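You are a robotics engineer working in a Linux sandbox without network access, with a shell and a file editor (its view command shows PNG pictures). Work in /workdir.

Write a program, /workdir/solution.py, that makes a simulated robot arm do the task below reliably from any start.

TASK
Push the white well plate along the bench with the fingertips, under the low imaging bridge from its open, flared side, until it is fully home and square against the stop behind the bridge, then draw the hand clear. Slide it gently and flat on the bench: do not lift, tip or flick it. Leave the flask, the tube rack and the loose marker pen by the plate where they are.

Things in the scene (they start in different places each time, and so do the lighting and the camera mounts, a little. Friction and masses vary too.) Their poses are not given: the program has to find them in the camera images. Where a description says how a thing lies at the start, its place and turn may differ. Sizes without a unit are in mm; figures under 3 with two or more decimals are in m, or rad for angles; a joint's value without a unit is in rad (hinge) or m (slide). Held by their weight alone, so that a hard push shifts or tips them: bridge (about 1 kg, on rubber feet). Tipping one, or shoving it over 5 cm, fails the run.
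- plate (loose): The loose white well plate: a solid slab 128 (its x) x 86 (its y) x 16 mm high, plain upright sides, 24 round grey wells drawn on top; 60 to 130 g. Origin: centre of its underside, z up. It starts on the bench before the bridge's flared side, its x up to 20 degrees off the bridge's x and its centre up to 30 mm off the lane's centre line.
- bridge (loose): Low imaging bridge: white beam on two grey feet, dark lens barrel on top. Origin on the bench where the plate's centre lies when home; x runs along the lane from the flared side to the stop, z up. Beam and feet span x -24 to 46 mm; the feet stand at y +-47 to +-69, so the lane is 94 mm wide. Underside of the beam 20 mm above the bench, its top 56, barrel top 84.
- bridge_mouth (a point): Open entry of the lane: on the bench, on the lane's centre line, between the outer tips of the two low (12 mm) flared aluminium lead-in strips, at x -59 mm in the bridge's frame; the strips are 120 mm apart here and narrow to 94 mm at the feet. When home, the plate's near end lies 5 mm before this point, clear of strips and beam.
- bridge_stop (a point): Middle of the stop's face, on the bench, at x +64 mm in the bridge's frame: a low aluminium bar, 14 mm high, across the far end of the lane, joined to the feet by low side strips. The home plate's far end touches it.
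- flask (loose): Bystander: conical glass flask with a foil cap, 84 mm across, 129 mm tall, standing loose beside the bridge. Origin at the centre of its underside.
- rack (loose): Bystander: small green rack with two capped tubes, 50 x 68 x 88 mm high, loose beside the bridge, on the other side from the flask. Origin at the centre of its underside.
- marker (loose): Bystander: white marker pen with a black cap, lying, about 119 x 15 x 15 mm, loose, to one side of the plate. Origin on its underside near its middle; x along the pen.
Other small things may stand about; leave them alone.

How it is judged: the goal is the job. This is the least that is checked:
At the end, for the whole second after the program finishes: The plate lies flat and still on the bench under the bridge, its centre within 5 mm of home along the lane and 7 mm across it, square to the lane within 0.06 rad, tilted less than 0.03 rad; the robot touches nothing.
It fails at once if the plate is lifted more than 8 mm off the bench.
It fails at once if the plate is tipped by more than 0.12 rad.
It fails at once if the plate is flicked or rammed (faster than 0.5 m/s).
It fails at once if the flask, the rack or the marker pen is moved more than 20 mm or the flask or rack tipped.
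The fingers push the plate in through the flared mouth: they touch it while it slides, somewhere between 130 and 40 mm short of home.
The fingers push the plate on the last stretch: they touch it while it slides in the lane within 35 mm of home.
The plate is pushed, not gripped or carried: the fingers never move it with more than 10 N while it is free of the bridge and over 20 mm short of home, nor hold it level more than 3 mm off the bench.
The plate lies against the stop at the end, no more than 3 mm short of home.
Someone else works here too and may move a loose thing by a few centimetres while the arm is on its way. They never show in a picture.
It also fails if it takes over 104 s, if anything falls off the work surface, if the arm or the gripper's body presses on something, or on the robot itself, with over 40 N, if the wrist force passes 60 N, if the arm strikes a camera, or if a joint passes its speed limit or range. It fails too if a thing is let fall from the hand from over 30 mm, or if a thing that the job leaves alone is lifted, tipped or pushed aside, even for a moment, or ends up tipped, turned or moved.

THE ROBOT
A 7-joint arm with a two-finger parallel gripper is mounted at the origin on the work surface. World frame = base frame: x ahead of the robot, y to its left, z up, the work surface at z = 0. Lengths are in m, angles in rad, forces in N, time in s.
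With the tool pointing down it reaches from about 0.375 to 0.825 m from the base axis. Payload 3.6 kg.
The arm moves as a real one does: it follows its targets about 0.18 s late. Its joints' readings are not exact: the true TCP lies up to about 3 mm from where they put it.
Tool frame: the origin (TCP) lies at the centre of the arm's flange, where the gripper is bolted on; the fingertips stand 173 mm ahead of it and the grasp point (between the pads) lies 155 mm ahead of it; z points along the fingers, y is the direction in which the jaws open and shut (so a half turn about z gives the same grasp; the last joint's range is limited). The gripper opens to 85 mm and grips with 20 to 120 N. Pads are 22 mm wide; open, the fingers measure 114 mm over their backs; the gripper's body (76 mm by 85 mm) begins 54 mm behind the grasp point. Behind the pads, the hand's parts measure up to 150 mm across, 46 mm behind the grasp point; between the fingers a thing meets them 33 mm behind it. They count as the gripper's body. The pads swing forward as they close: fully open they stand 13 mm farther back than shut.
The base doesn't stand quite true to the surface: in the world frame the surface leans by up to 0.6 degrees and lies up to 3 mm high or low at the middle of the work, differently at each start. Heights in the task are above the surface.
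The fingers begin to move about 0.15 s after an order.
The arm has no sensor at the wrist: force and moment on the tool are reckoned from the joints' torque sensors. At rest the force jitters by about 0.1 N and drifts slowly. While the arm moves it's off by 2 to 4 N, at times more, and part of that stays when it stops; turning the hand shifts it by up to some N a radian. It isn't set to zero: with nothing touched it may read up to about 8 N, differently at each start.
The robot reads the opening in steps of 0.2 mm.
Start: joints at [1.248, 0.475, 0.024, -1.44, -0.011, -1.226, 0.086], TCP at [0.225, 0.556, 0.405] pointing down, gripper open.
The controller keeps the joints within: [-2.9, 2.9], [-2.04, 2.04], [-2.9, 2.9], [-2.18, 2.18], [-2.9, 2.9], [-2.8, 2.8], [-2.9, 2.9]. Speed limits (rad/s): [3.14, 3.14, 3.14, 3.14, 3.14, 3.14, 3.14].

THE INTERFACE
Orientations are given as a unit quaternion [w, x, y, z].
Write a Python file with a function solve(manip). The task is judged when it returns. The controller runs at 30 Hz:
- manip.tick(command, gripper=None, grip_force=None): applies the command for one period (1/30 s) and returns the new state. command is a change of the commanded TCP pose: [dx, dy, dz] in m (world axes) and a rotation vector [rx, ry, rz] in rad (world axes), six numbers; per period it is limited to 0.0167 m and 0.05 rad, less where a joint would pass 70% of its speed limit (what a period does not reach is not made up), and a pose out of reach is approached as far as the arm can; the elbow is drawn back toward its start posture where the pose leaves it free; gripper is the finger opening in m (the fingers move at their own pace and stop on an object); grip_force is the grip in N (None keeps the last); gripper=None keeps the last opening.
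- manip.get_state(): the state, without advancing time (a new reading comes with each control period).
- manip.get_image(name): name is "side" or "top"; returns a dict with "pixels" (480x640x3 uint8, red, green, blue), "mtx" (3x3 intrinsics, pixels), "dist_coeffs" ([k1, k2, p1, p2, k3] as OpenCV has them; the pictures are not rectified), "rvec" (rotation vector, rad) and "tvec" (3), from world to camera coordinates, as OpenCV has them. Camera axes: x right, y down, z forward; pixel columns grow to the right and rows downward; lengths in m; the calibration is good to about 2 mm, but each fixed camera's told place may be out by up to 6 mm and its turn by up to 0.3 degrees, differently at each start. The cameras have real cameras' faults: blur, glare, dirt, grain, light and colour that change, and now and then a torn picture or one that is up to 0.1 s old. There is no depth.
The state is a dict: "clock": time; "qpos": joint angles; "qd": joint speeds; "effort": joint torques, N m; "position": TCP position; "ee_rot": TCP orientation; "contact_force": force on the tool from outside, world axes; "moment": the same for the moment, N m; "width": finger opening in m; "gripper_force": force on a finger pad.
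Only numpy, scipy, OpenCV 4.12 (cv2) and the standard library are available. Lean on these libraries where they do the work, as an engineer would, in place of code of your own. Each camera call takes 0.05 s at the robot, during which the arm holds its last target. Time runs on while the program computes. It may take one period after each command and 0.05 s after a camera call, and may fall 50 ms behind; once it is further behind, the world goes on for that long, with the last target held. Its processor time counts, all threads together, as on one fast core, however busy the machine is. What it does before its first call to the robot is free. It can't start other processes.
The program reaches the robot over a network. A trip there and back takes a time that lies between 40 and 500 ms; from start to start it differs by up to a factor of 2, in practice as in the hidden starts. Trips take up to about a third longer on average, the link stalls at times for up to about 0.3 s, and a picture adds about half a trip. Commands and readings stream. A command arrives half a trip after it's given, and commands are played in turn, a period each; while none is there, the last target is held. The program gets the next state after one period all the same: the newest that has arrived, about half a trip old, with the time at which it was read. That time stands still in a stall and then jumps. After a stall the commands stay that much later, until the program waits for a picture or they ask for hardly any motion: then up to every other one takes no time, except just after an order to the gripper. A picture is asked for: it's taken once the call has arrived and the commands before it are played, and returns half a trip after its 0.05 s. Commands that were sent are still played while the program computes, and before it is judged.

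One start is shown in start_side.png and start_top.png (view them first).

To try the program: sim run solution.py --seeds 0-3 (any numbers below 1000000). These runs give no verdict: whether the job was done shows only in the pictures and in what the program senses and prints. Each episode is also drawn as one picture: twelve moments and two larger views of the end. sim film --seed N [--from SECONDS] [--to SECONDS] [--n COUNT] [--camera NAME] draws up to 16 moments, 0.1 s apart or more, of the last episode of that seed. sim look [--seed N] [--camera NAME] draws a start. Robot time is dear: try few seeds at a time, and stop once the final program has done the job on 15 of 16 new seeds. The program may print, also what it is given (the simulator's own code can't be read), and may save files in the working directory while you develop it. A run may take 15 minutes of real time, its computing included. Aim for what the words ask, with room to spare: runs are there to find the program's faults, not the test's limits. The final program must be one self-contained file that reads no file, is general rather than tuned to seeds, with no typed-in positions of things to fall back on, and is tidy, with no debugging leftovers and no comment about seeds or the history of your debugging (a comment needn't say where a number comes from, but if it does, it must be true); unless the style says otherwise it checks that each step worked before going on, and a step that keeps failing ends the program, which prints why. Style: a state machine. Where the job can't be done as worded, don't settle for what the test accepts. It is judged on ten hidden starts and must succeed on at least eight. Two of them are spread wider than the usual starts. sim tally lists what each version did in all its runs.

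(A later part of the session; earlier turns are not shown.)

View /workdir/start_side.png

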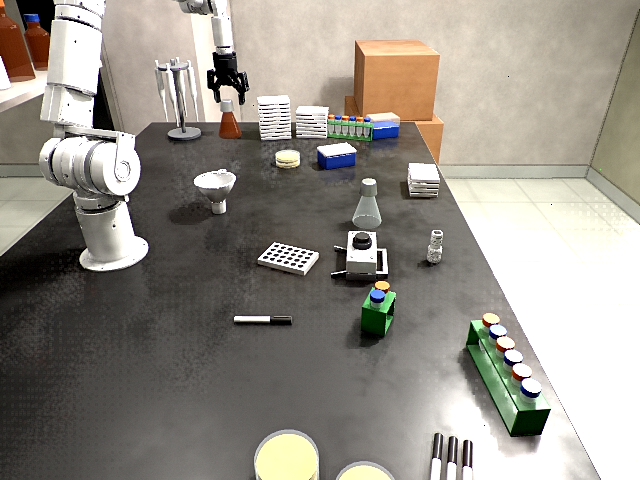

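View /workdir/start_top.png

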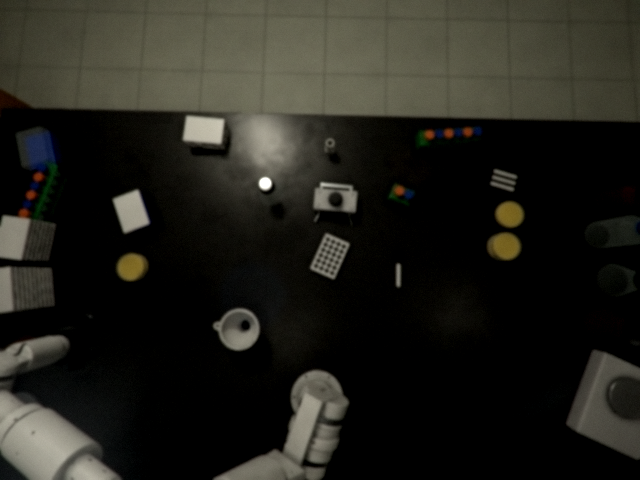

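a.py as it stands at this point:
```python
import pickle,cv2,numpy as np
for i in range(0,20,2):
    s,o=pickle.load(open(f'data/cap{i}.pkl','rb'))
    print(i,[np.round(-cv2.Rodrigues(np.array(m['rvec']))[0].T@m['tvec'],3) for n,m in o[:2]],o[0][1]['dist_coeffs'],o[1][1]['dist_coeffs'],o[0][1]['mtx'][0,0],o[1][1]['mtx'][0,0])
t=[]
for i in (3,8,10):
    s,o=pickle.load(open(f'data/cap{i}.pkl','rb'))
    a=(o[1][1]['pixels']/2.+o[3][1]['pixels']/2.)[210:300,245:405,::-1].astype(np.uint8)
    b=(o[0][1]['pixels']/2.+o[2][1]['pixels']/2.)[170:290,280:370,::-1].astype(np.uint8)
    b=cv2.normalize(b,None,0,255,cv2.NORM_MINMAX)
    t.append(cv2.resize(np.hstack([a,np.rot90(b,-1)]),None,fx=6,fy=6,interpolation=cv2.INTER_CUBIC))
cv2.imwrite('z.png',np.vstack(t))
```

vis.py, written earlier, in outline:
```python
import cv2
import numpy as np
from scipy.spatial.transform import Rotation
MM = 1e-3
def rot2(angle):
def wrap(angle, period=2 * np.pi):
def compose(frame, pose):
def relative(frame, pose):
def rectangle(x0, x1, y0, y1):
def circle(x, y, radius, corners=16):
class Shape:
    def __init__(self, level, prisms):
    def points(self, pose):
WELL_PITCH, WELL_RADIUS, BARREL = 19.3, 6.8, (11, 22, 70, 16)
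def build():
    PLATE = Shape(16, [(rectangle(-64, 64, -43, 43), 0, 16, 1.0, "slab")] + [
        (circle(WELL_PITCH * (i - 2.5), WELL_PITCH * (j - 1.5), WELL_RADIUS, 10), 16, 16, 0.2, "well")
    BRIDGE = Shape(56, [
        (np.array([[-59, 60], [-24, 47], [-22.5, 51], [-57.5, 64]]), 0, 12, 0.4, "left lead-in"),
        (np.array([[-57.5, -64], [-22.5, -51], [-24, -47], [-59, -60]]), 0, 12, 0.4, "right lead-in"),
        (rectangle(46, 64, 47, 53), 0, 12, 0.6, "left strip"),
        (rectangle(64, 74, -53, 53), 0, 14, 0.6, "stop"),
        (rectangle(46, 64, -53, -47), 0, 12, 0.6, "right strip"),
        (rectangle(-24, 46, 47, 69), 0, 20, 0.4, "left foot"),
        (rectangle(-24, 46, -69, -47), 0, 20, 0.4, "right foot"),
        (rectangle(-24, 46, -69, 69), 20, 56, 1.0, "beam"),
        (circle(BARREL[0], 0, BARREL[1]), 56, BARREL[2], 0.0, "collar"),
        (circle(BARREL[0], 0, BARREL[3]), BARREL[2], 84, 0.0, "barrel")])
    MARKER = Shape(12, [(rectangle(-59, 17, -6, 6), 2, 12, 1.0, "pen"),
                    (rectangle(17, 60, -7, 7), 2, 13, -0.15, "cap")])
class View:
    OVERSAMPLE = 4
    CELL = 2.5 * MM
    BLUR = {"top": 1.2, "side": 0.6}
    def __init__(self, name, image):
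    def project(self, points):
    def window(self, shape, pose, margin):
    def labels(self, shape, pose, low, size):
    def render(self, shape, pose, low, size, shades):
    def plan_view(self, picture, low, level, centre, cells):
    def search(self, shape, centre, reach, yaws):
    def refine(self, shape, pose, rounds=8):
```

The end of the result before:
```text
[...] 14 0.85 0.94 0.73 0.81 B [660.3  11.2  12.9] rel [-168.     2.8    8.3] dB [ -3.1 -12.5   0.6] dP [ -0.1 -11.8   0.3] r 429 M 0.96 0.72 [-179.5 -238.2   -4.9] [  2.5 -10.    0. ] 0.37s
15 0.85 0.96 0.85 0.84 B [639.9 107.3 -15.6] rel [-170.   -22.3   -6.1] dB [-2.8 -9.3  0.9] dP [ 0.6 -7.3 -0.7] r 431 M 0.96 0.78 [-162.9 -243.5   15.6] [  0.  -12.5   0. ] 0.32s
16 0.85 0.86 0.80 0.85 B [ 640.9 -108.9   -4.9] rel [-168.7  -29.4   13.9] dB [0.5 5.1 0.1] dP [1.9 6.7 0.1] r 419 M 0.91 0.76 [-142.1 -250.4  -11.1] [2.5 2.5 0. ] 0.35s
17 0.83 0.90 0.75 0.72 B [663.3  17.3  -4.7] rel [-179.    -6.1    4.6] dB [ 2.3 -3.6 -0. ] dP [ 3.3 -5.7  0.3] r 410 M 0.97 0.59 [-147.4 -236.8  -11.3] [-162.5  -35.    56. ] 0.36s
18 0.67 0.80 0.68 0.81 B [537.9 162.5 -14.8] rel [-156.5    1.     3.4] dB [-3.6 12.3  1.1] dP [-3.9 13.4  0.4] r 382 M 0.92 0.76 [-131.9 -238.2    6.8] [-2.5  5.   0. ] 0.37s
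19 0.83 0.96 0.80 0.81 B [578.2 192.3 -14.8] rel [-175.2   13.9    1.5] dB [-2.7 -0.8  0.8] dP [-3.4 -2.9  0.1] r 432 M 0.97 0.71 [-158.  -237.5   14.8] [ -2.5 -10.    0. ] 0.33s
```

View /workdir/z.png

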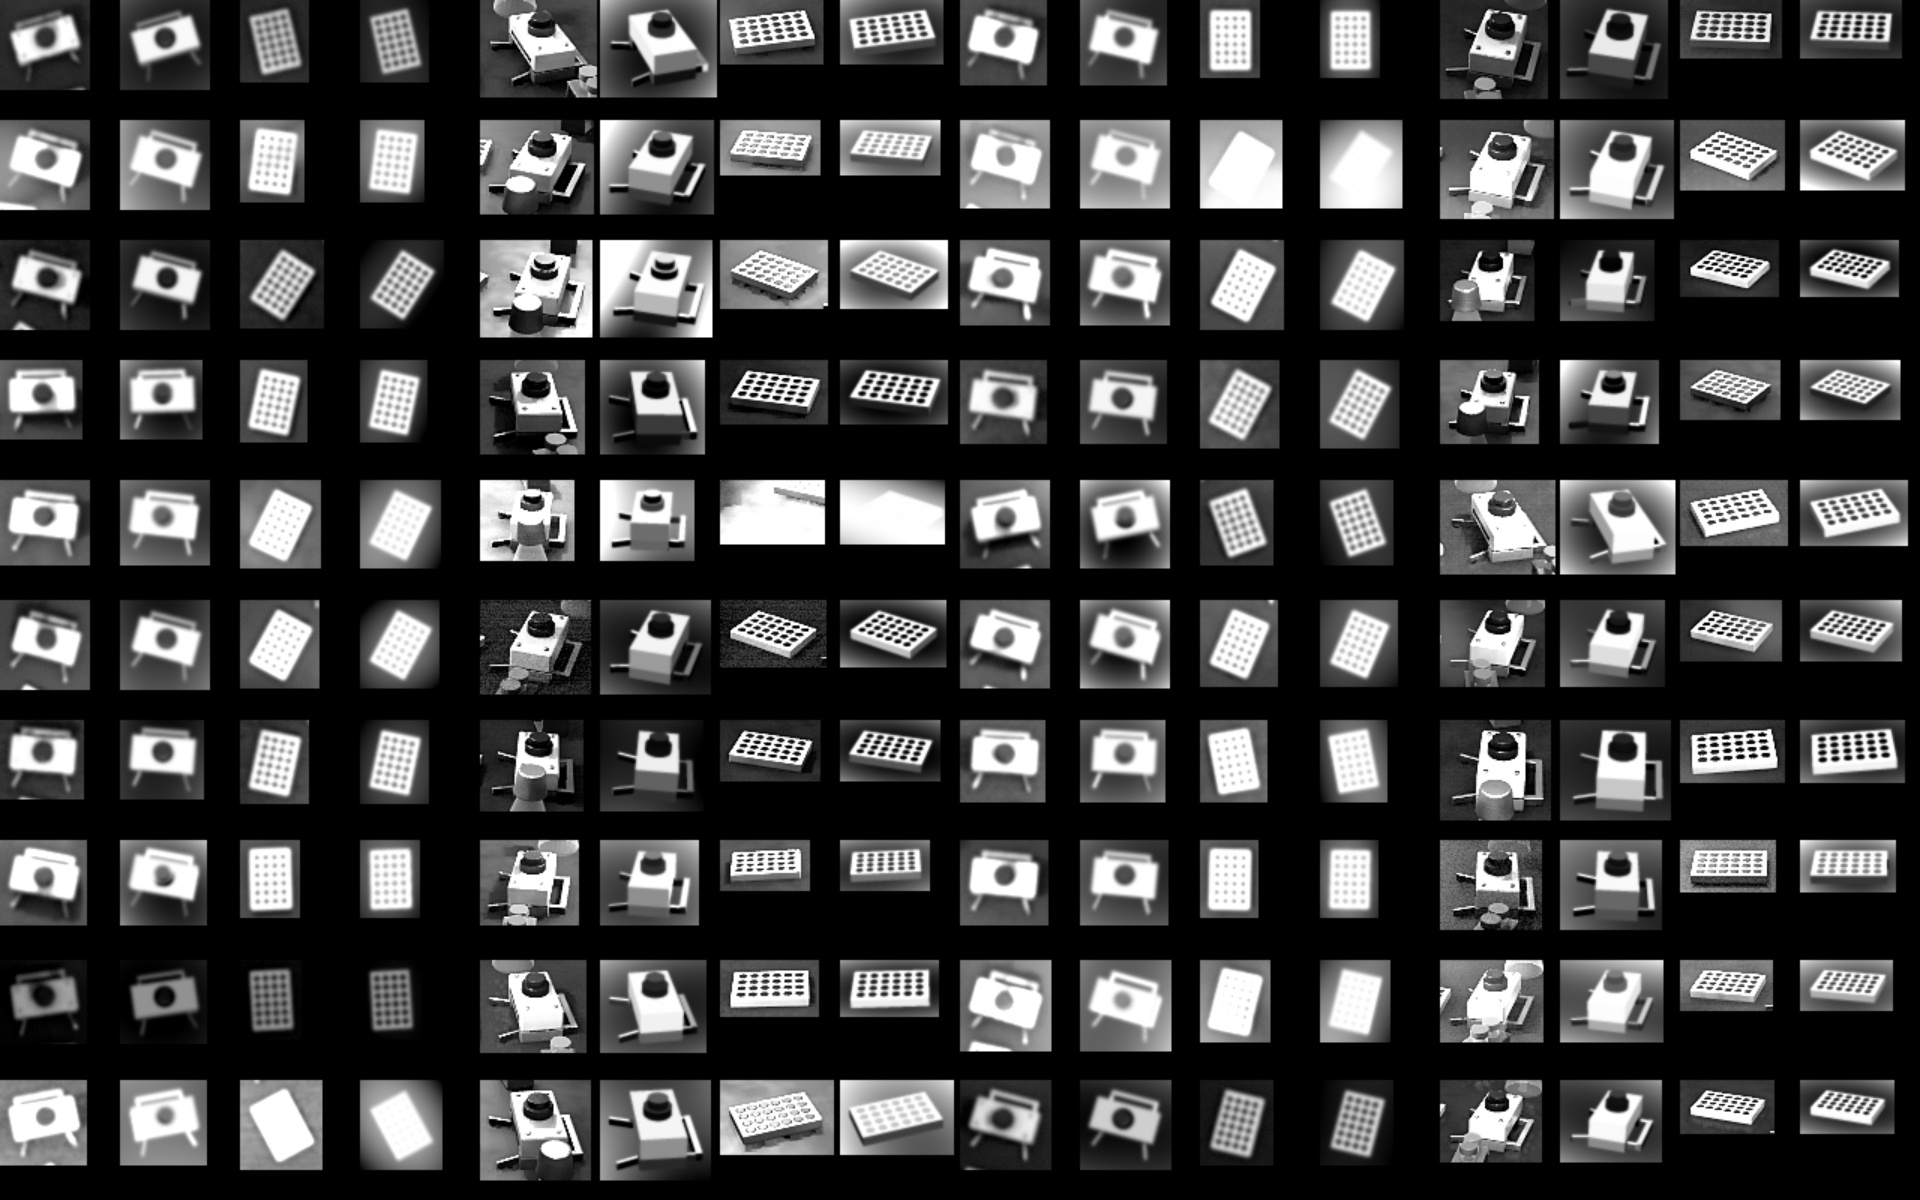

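```bash
cd /workdir; cat > exp1.py <<'E'
import pickle, numpy as np
from scipy.spatial.transform import Rotation as R
def solve(m):
    log=[];tag=['']
    def tick(c,g=None):
        s=m.tick(list(c),gripper=g); log.append((tag[0],np.array(c),s)); return s
    def rot(s): q=s['ee_rot']; return R.from_quat([*q[1:],q[0]])
    def go(p,yaw,T,name,g=None):
        tag[0]=name
        s=m.get_state(); Rt=R.from_euler('z',yaw)*R.from_euler('x',np.pi)
        d=np.r_[np.array(p)-s['position'],(Rt*rot(s).inv()).as_rotvec()]
        n=int(T*30); u=np.diff(0.5-0.5*np.cos(np.linspace(0,np.pi,n+1)))
        for k in u: tick(d*k,g)
        for k in range(25): s=tick(np.zeros(6))
        print(name,round(s['clock'],2),np.round((s['position']-p)*1000,1),np.round((Rt*rot(s).inv()).as_rotvec(),3),np.round(s['qpos'],2),np.round(s['contact_force'],1),s['width'])
    az=-.3; e=np.array([np.cos(az),np.sin(az)])
    go([.48,.25,.40],.4,2,'a',.052)
    go([*(.42*e),.36],0,2,'b')
    go([*(.42*e),.20],0,1.5,'c')
    go([*(.32*e),.20],0,3,'in')
    go([*(.40*e),.20],0,1.5,'out')
    go([*(.40*e),.182],0,.7,'low')
    tag[0]='touch'; F=[]
    for k in range(300):
        s=tick([0,0,-.003/30,0,0,0]); F.append(s['contact_force'][2])
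        if k>25 and F[-1]-np.median(F[-25:-10])>5: break
    for k in range(15): s=tick(np.zeros(6))
    p=s['position']+[0,0,.008]
    go(p,0,.5,'up')
    tag[0]='fast'
    for k in range(60): tick([.025/30,0,0,0,0,0])
    tag[0]='slow'
    for k in range(120): tick([.003/30,0,0,0,0,0])
    for k in range(20): tick(np.zeros(6))
    pickle.dump(log,open('/workdir/data/exp1.pkl','wb'))
E
sim run exp1.py --seeds 19; python3 -c "import matplotlib" 
```

```text
seed 19: ran (30.44 s)
  peaks (forces smoothed over 0.04 s; joint_speed as a share of its limit): {'wrist_N': 31.96, 'joint_speed': 0.16}
  printed:
    a 2.71 [ 0.3  0.9 -0.5] [ 0.006 -0.001 -0.001] [ 0.7   0.41 -0.19 -1.58  0.08 -1.16  0.1 ] [-0.6 -3.2  2.7] 0.051975999999999994
    b 5.53 [-0.5 -0.8 -0.1] [-0.001 -0.001  0.   ] [ 0.09  0.26 -0.33 -1.93  0.1  -0.98 -0.29] [-0.2 -2.1  1.9] 0.051975999999999994
    c 7.88 [-0.3 -0.3  1.1] [0.    0.003 0.   ] [-0.02  0.51 -0.22 -2.09  0.2  -0.55 -0.39] [-1.1 -4.7  2.3] 0.051975999999999994
    in 11.71 [-0.  -0.  -0.1] [-0. -0.  0.] [ 0.47  0.73 -0.91 -2.18  0.95 -0.71 -1.12] [ 0.4 -2.2  2.3] 0.051975999999999994
    out 14.04 [ 0.9 -0.1 -0. ] [ 0.001  0.001 -0.001] [ 0.38  0.79 -0.86 -1.99  0.87 -0.78 -1.  ] [-2.2 -1.6  2.5] 0.051975999999999994
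    low 15.57 [-1.1  0.1 -1.1] [ 0.    -0.004  0.001] [ 0.33  0.78 -0.76 -2.02  0.84 -0.7  -0.98] [-0.4 -3.3  2.5] 0.051975999999999994
    up 22.21 [-0.8  0.4 -2.1] [ 0.002 -0.002 -0.001] [ 0.29  0.75 -0.7  -2.03  0.79 -0.65 -0.94] [ 2.1 -3.6 -1. ] 0.051975999999999994
seed 19 drawn, picture: /workdir/pics/film_21_19.png
1 run
Traceback (most recent call last):
  File "<string>", line 1, in <module>
    import matplotlib
ModuleNotFoundError: No module named 'matplotlib'
```

```bash
cd /workdir; cat > plot.py <<'E'
import cv2,numpy as np
def plot(t,series,path,marks=(),W=1800,H=190):
    out=[]
    X=lambda a:(60+(np.asarray(a)-t[0])/(t[-1]-t[0])*(W-70))
    for name,y in series:
        im=np.full((H,W,3),255,np.uint8); y=np.asarray(y,float).reshape(len(t),-1)
        lo,hi=y.min(),y.max()+1e-9
        for v in np.linspace(lo,hi,5):
            r=int(H-10-(v-lo)/(hi-lo)*(H-25)); cv2.line(im,(60,r),(W,r),(225,225,225)); cv2.putText(im,'%.1f'%v,(2,r),0,.4,(0,0,0))
        for tm,l in marks:
            cv2.line(im,(int(X(tm)),0),(int(X(tm)),H),(190,190,190)); cv2.putText(im,'%s %.0f'%(l,tm),(int(X(tm))+2,H-2),0,.35,(90,90,90))
        for k in range(y.shape[1]):
            cv2.polylines(im,[np.c_[X(t),H-10-(y[:,k]-lo)/(hi-lo)*(H-25)].astype(np.int32)],False,[(0,0,220),(0,150,0),(220,0,0)][k%3])
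        cv2.putText(im,name,(70,12),0,.5,(0,0,0)); out.append(im)
    cv2.imwrite(path,np.vstack(out))
E
cat > a.py <<'E'
import pickle,numpy as np
from plot import plot
L=pickle.load(open('data/exp1.pkl','rb'))
t=np.arange(len(L))/30
F=np.array([s['contact_force'] for _,_,s in L]);P=np.array([s['position'] for _,_,s in L])*1000
C=np.cumsum([c[:3] for _,c,_ in L],0)*1000+P[0]
mk=[(t[i],L[i][0]) for i in range(len(L)) if i==0 or L[i][0]!=L[i-1][0]]
plot(t,[('F',np.clip(F,-10,10)),('Fz',F[:,2]),('cmd-pos',np.clip(C-P,-5,5)),('z',np.clip(np.c_[P[:,2],C[:,2]],160,185)),('lag',1000*(t-[s['clock'] for _,_,s in L]))],'z.png',mk,H=230)
i=[k for k in range(len(L)) if L[k][0]=='touch'][-1]
for k in range(i-40,i+1,2):print(round(C[k,2],2),np.round(P[k],2),np.round(F[k],1))
E
python3 a.py
```

View /workdir/z.png

View /workdir/pics/film_21_19.png

```text
169.72 [ 381.22 -118.09  171.71] [-2.  -1.6  2.4]
169.52 [ 381.23 -118.09  171.53] [-1.4 -1.6  3.1]
169.32 [ 381.24 -118.09  171.39] [-1.9 -1.7  2.2]
169.12 [ 381.24 -118.09  171.22] [-1.  -1.8  2.9]
168.92 [ 381.25 -118.1   171.08] [-1.6 -1.9  2.7]
168.72 [ 381.25 -118.1   170.93] [-1.7 -2.   3.3]
168.52 [ 381.26 -118.11  170.76] [-1.3 -2.3  3.8]
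168.32 [ 381.27 -118.11  170.61] [-1.4 -2.4  3.8]
168.12 [ 381.27 -118.12  170.48] [-1.8 -2.2  2.4]
167.92 [ 381.28 -118.13  170.33] [-1.5 -1.7  2.5]
167.72 [ 381.28 -118.14  170.2 ] [-1.2 -1.6  2.4]
167.52 [ 381.25 -118.17  169.86] [-1.1 -2.3  2.8]
167.32 [ 381.23 -118.19  169.72] [-1.1 -2.1  7.6]
167.22 [ 381.22 -118.26  169.65] [-0.6 -1.8 12.1]
167.22 [ 381.22 -118.3   169.61] [ 0.2 -1.7 13.9]
167.22 [ 381.22 -118.34  169.57] [-0.1 -1.3 17.2]
167.22 [ 381.22 -118.38  169.54] [-0.6 -0.9 20. ]
167.22 [ 381.22 -118.41  169.5 ] [-1.1 -0.5 24. ]
167.22 [ 381.22 -118.44  169.48] [-1.3 -0.2 26.4]
167.22 [ 381.22 -118.47  169.46] [-1.2  0.2 28.6]
167.22 [ 381.22 -118.47  169.45] [-1.6  0.4 30.4]
```

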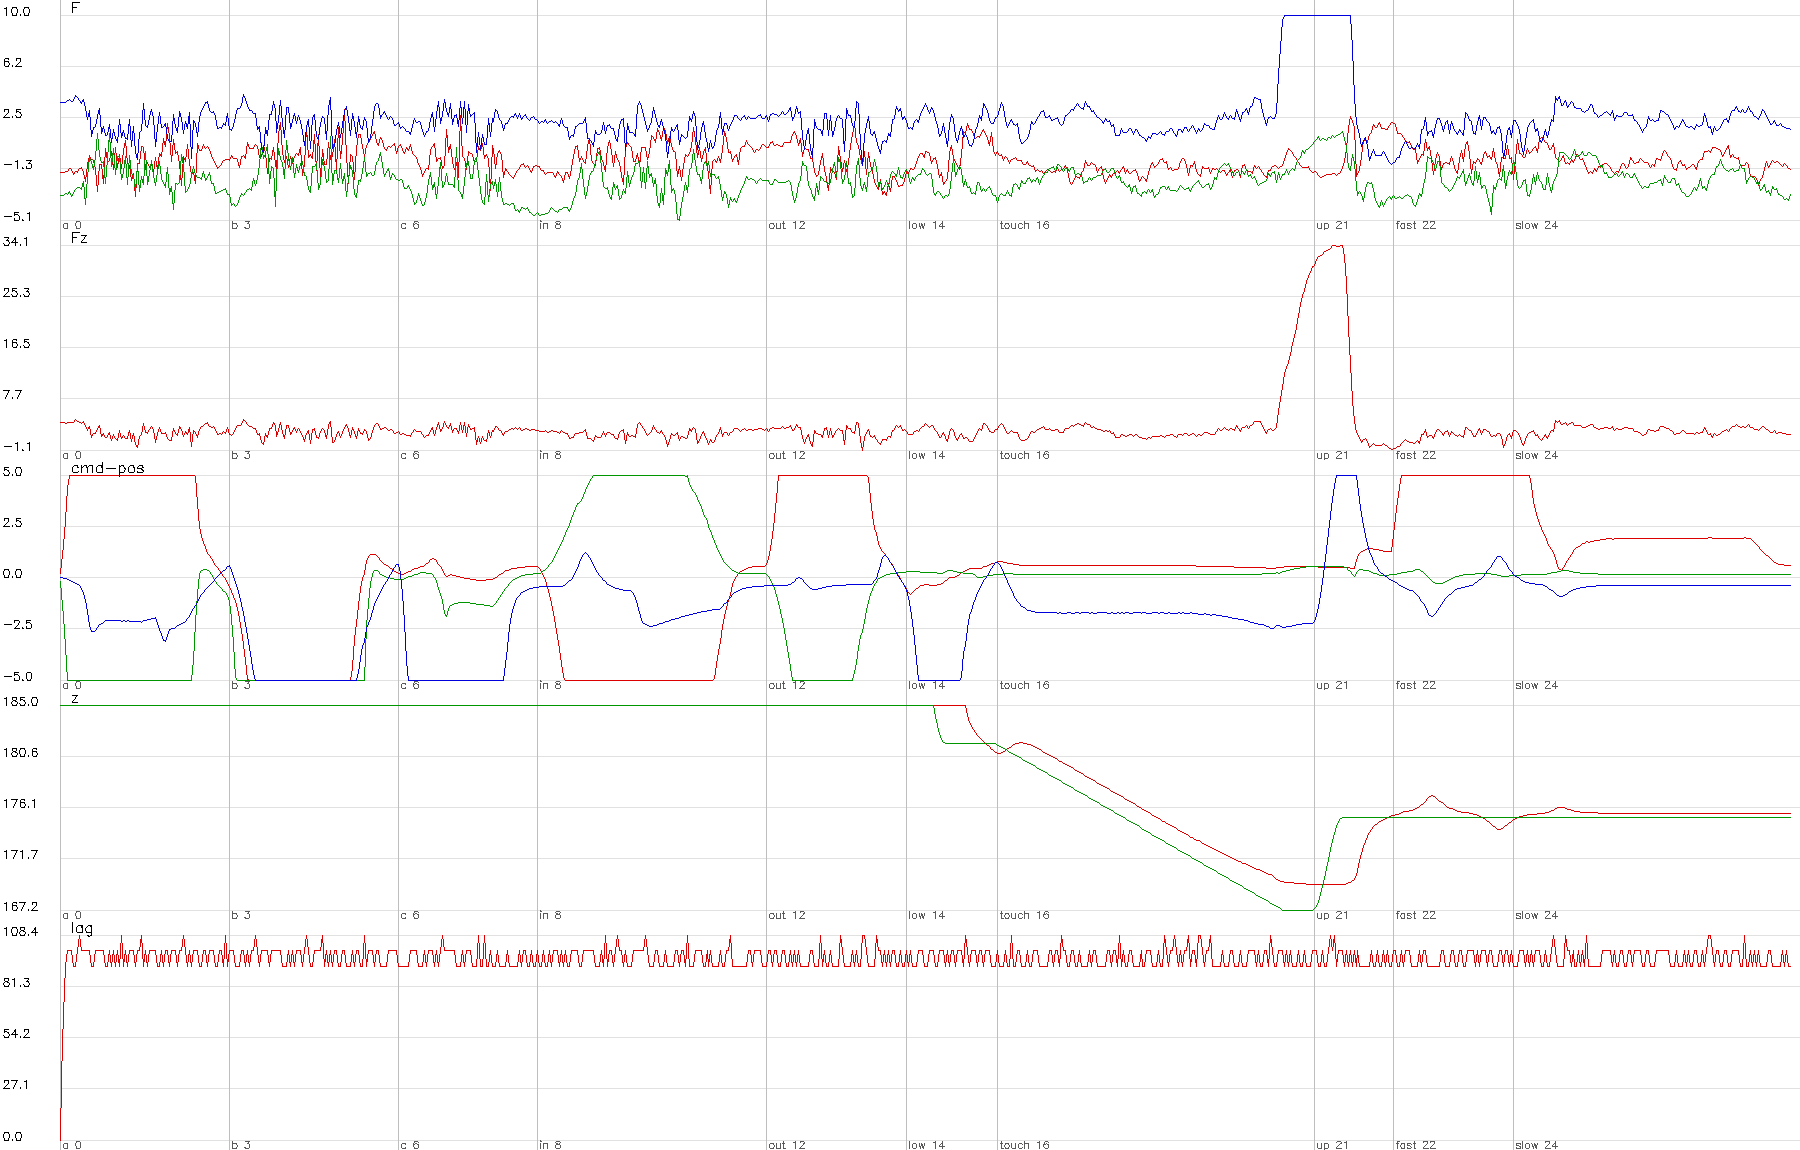

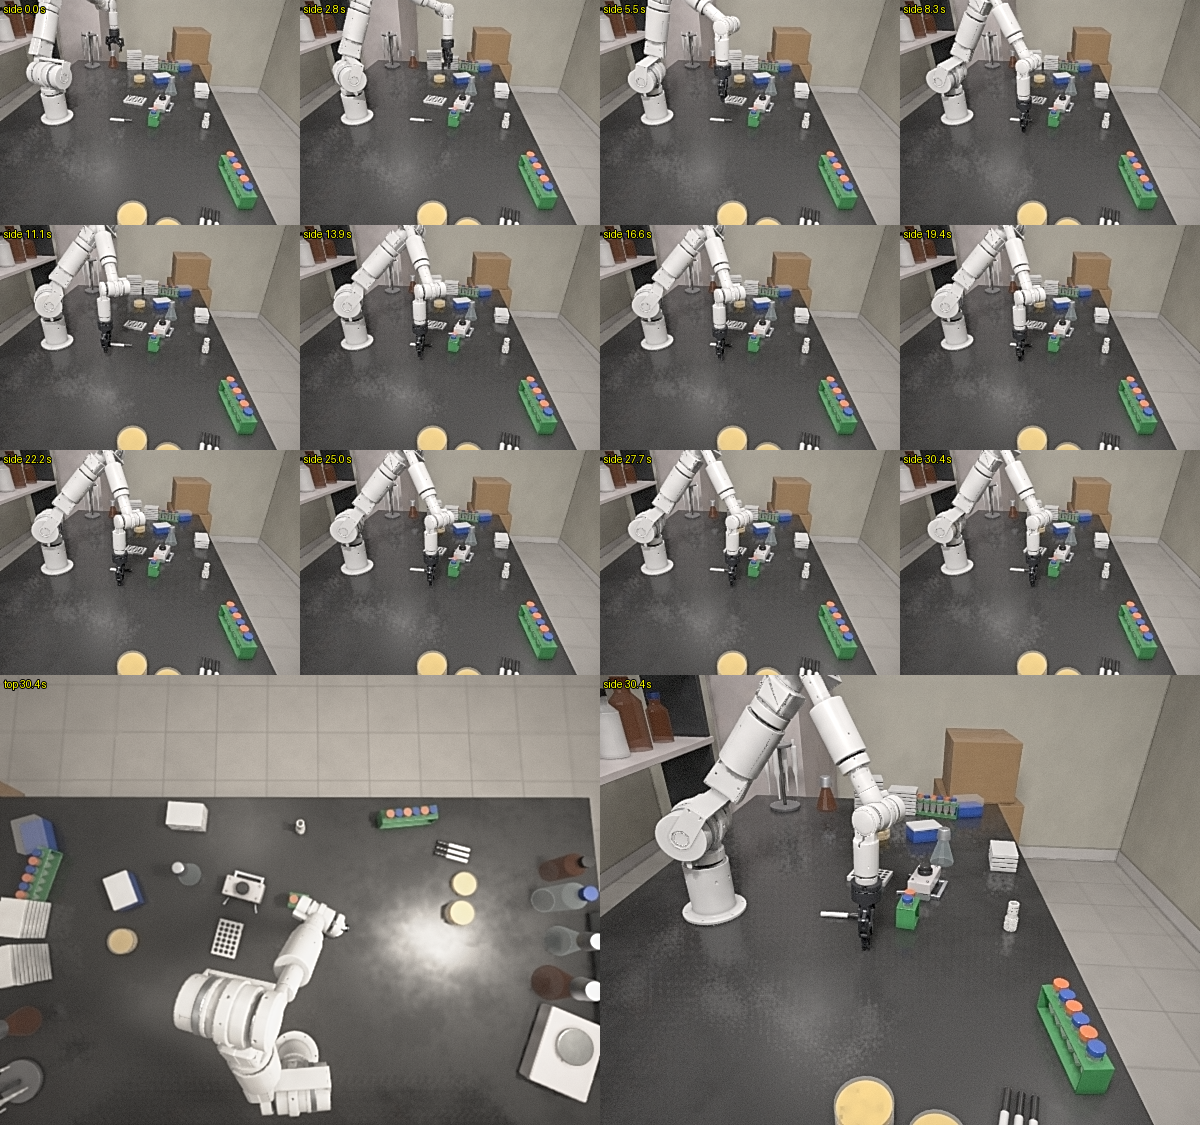

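```bash
cd /workdir; cat > a.py <<'E'
import pickle
from vis import *
res=pickle.load(open('res.pkl','rb'))
t=[];u=[]
for i in (4,9,1,15):
    s,o=pickle.load(open(f'data/cap{i}.pkl','rb'))
    S=View(*o[1]);T=View(*o[0]);p=res[i][1]
    c=S.project(np.array([[p[0],p[1],0.01]]))[0].astype(int)
    t.append(np.vstack([cv2.resize(o[k][1]['pixels'][c[1]-25:c[1]+25,c[0]-40:c[0]+40,::-1],None,fx=6,fy=6,interpolation=cv2.INTER_CUBIC) for k in(1,3)]))
    c=T.project(np.array([[p[0]-.08,p[1],0.01]]))[0].astype(int)
    u.append(cv2.resize(o[0][1]['pixels'][c[1]-80:c[1]+80,c[0]-80:c[0]+80,::-1],None,fx=3,fy=3,interpolation=cv2.INTER_CUBIC))
cv2.imwrite('z.png',np.vstack([np.hstack(t),np.hstack(u)]))
E
python3 a.py
```

View /workdir/z.png

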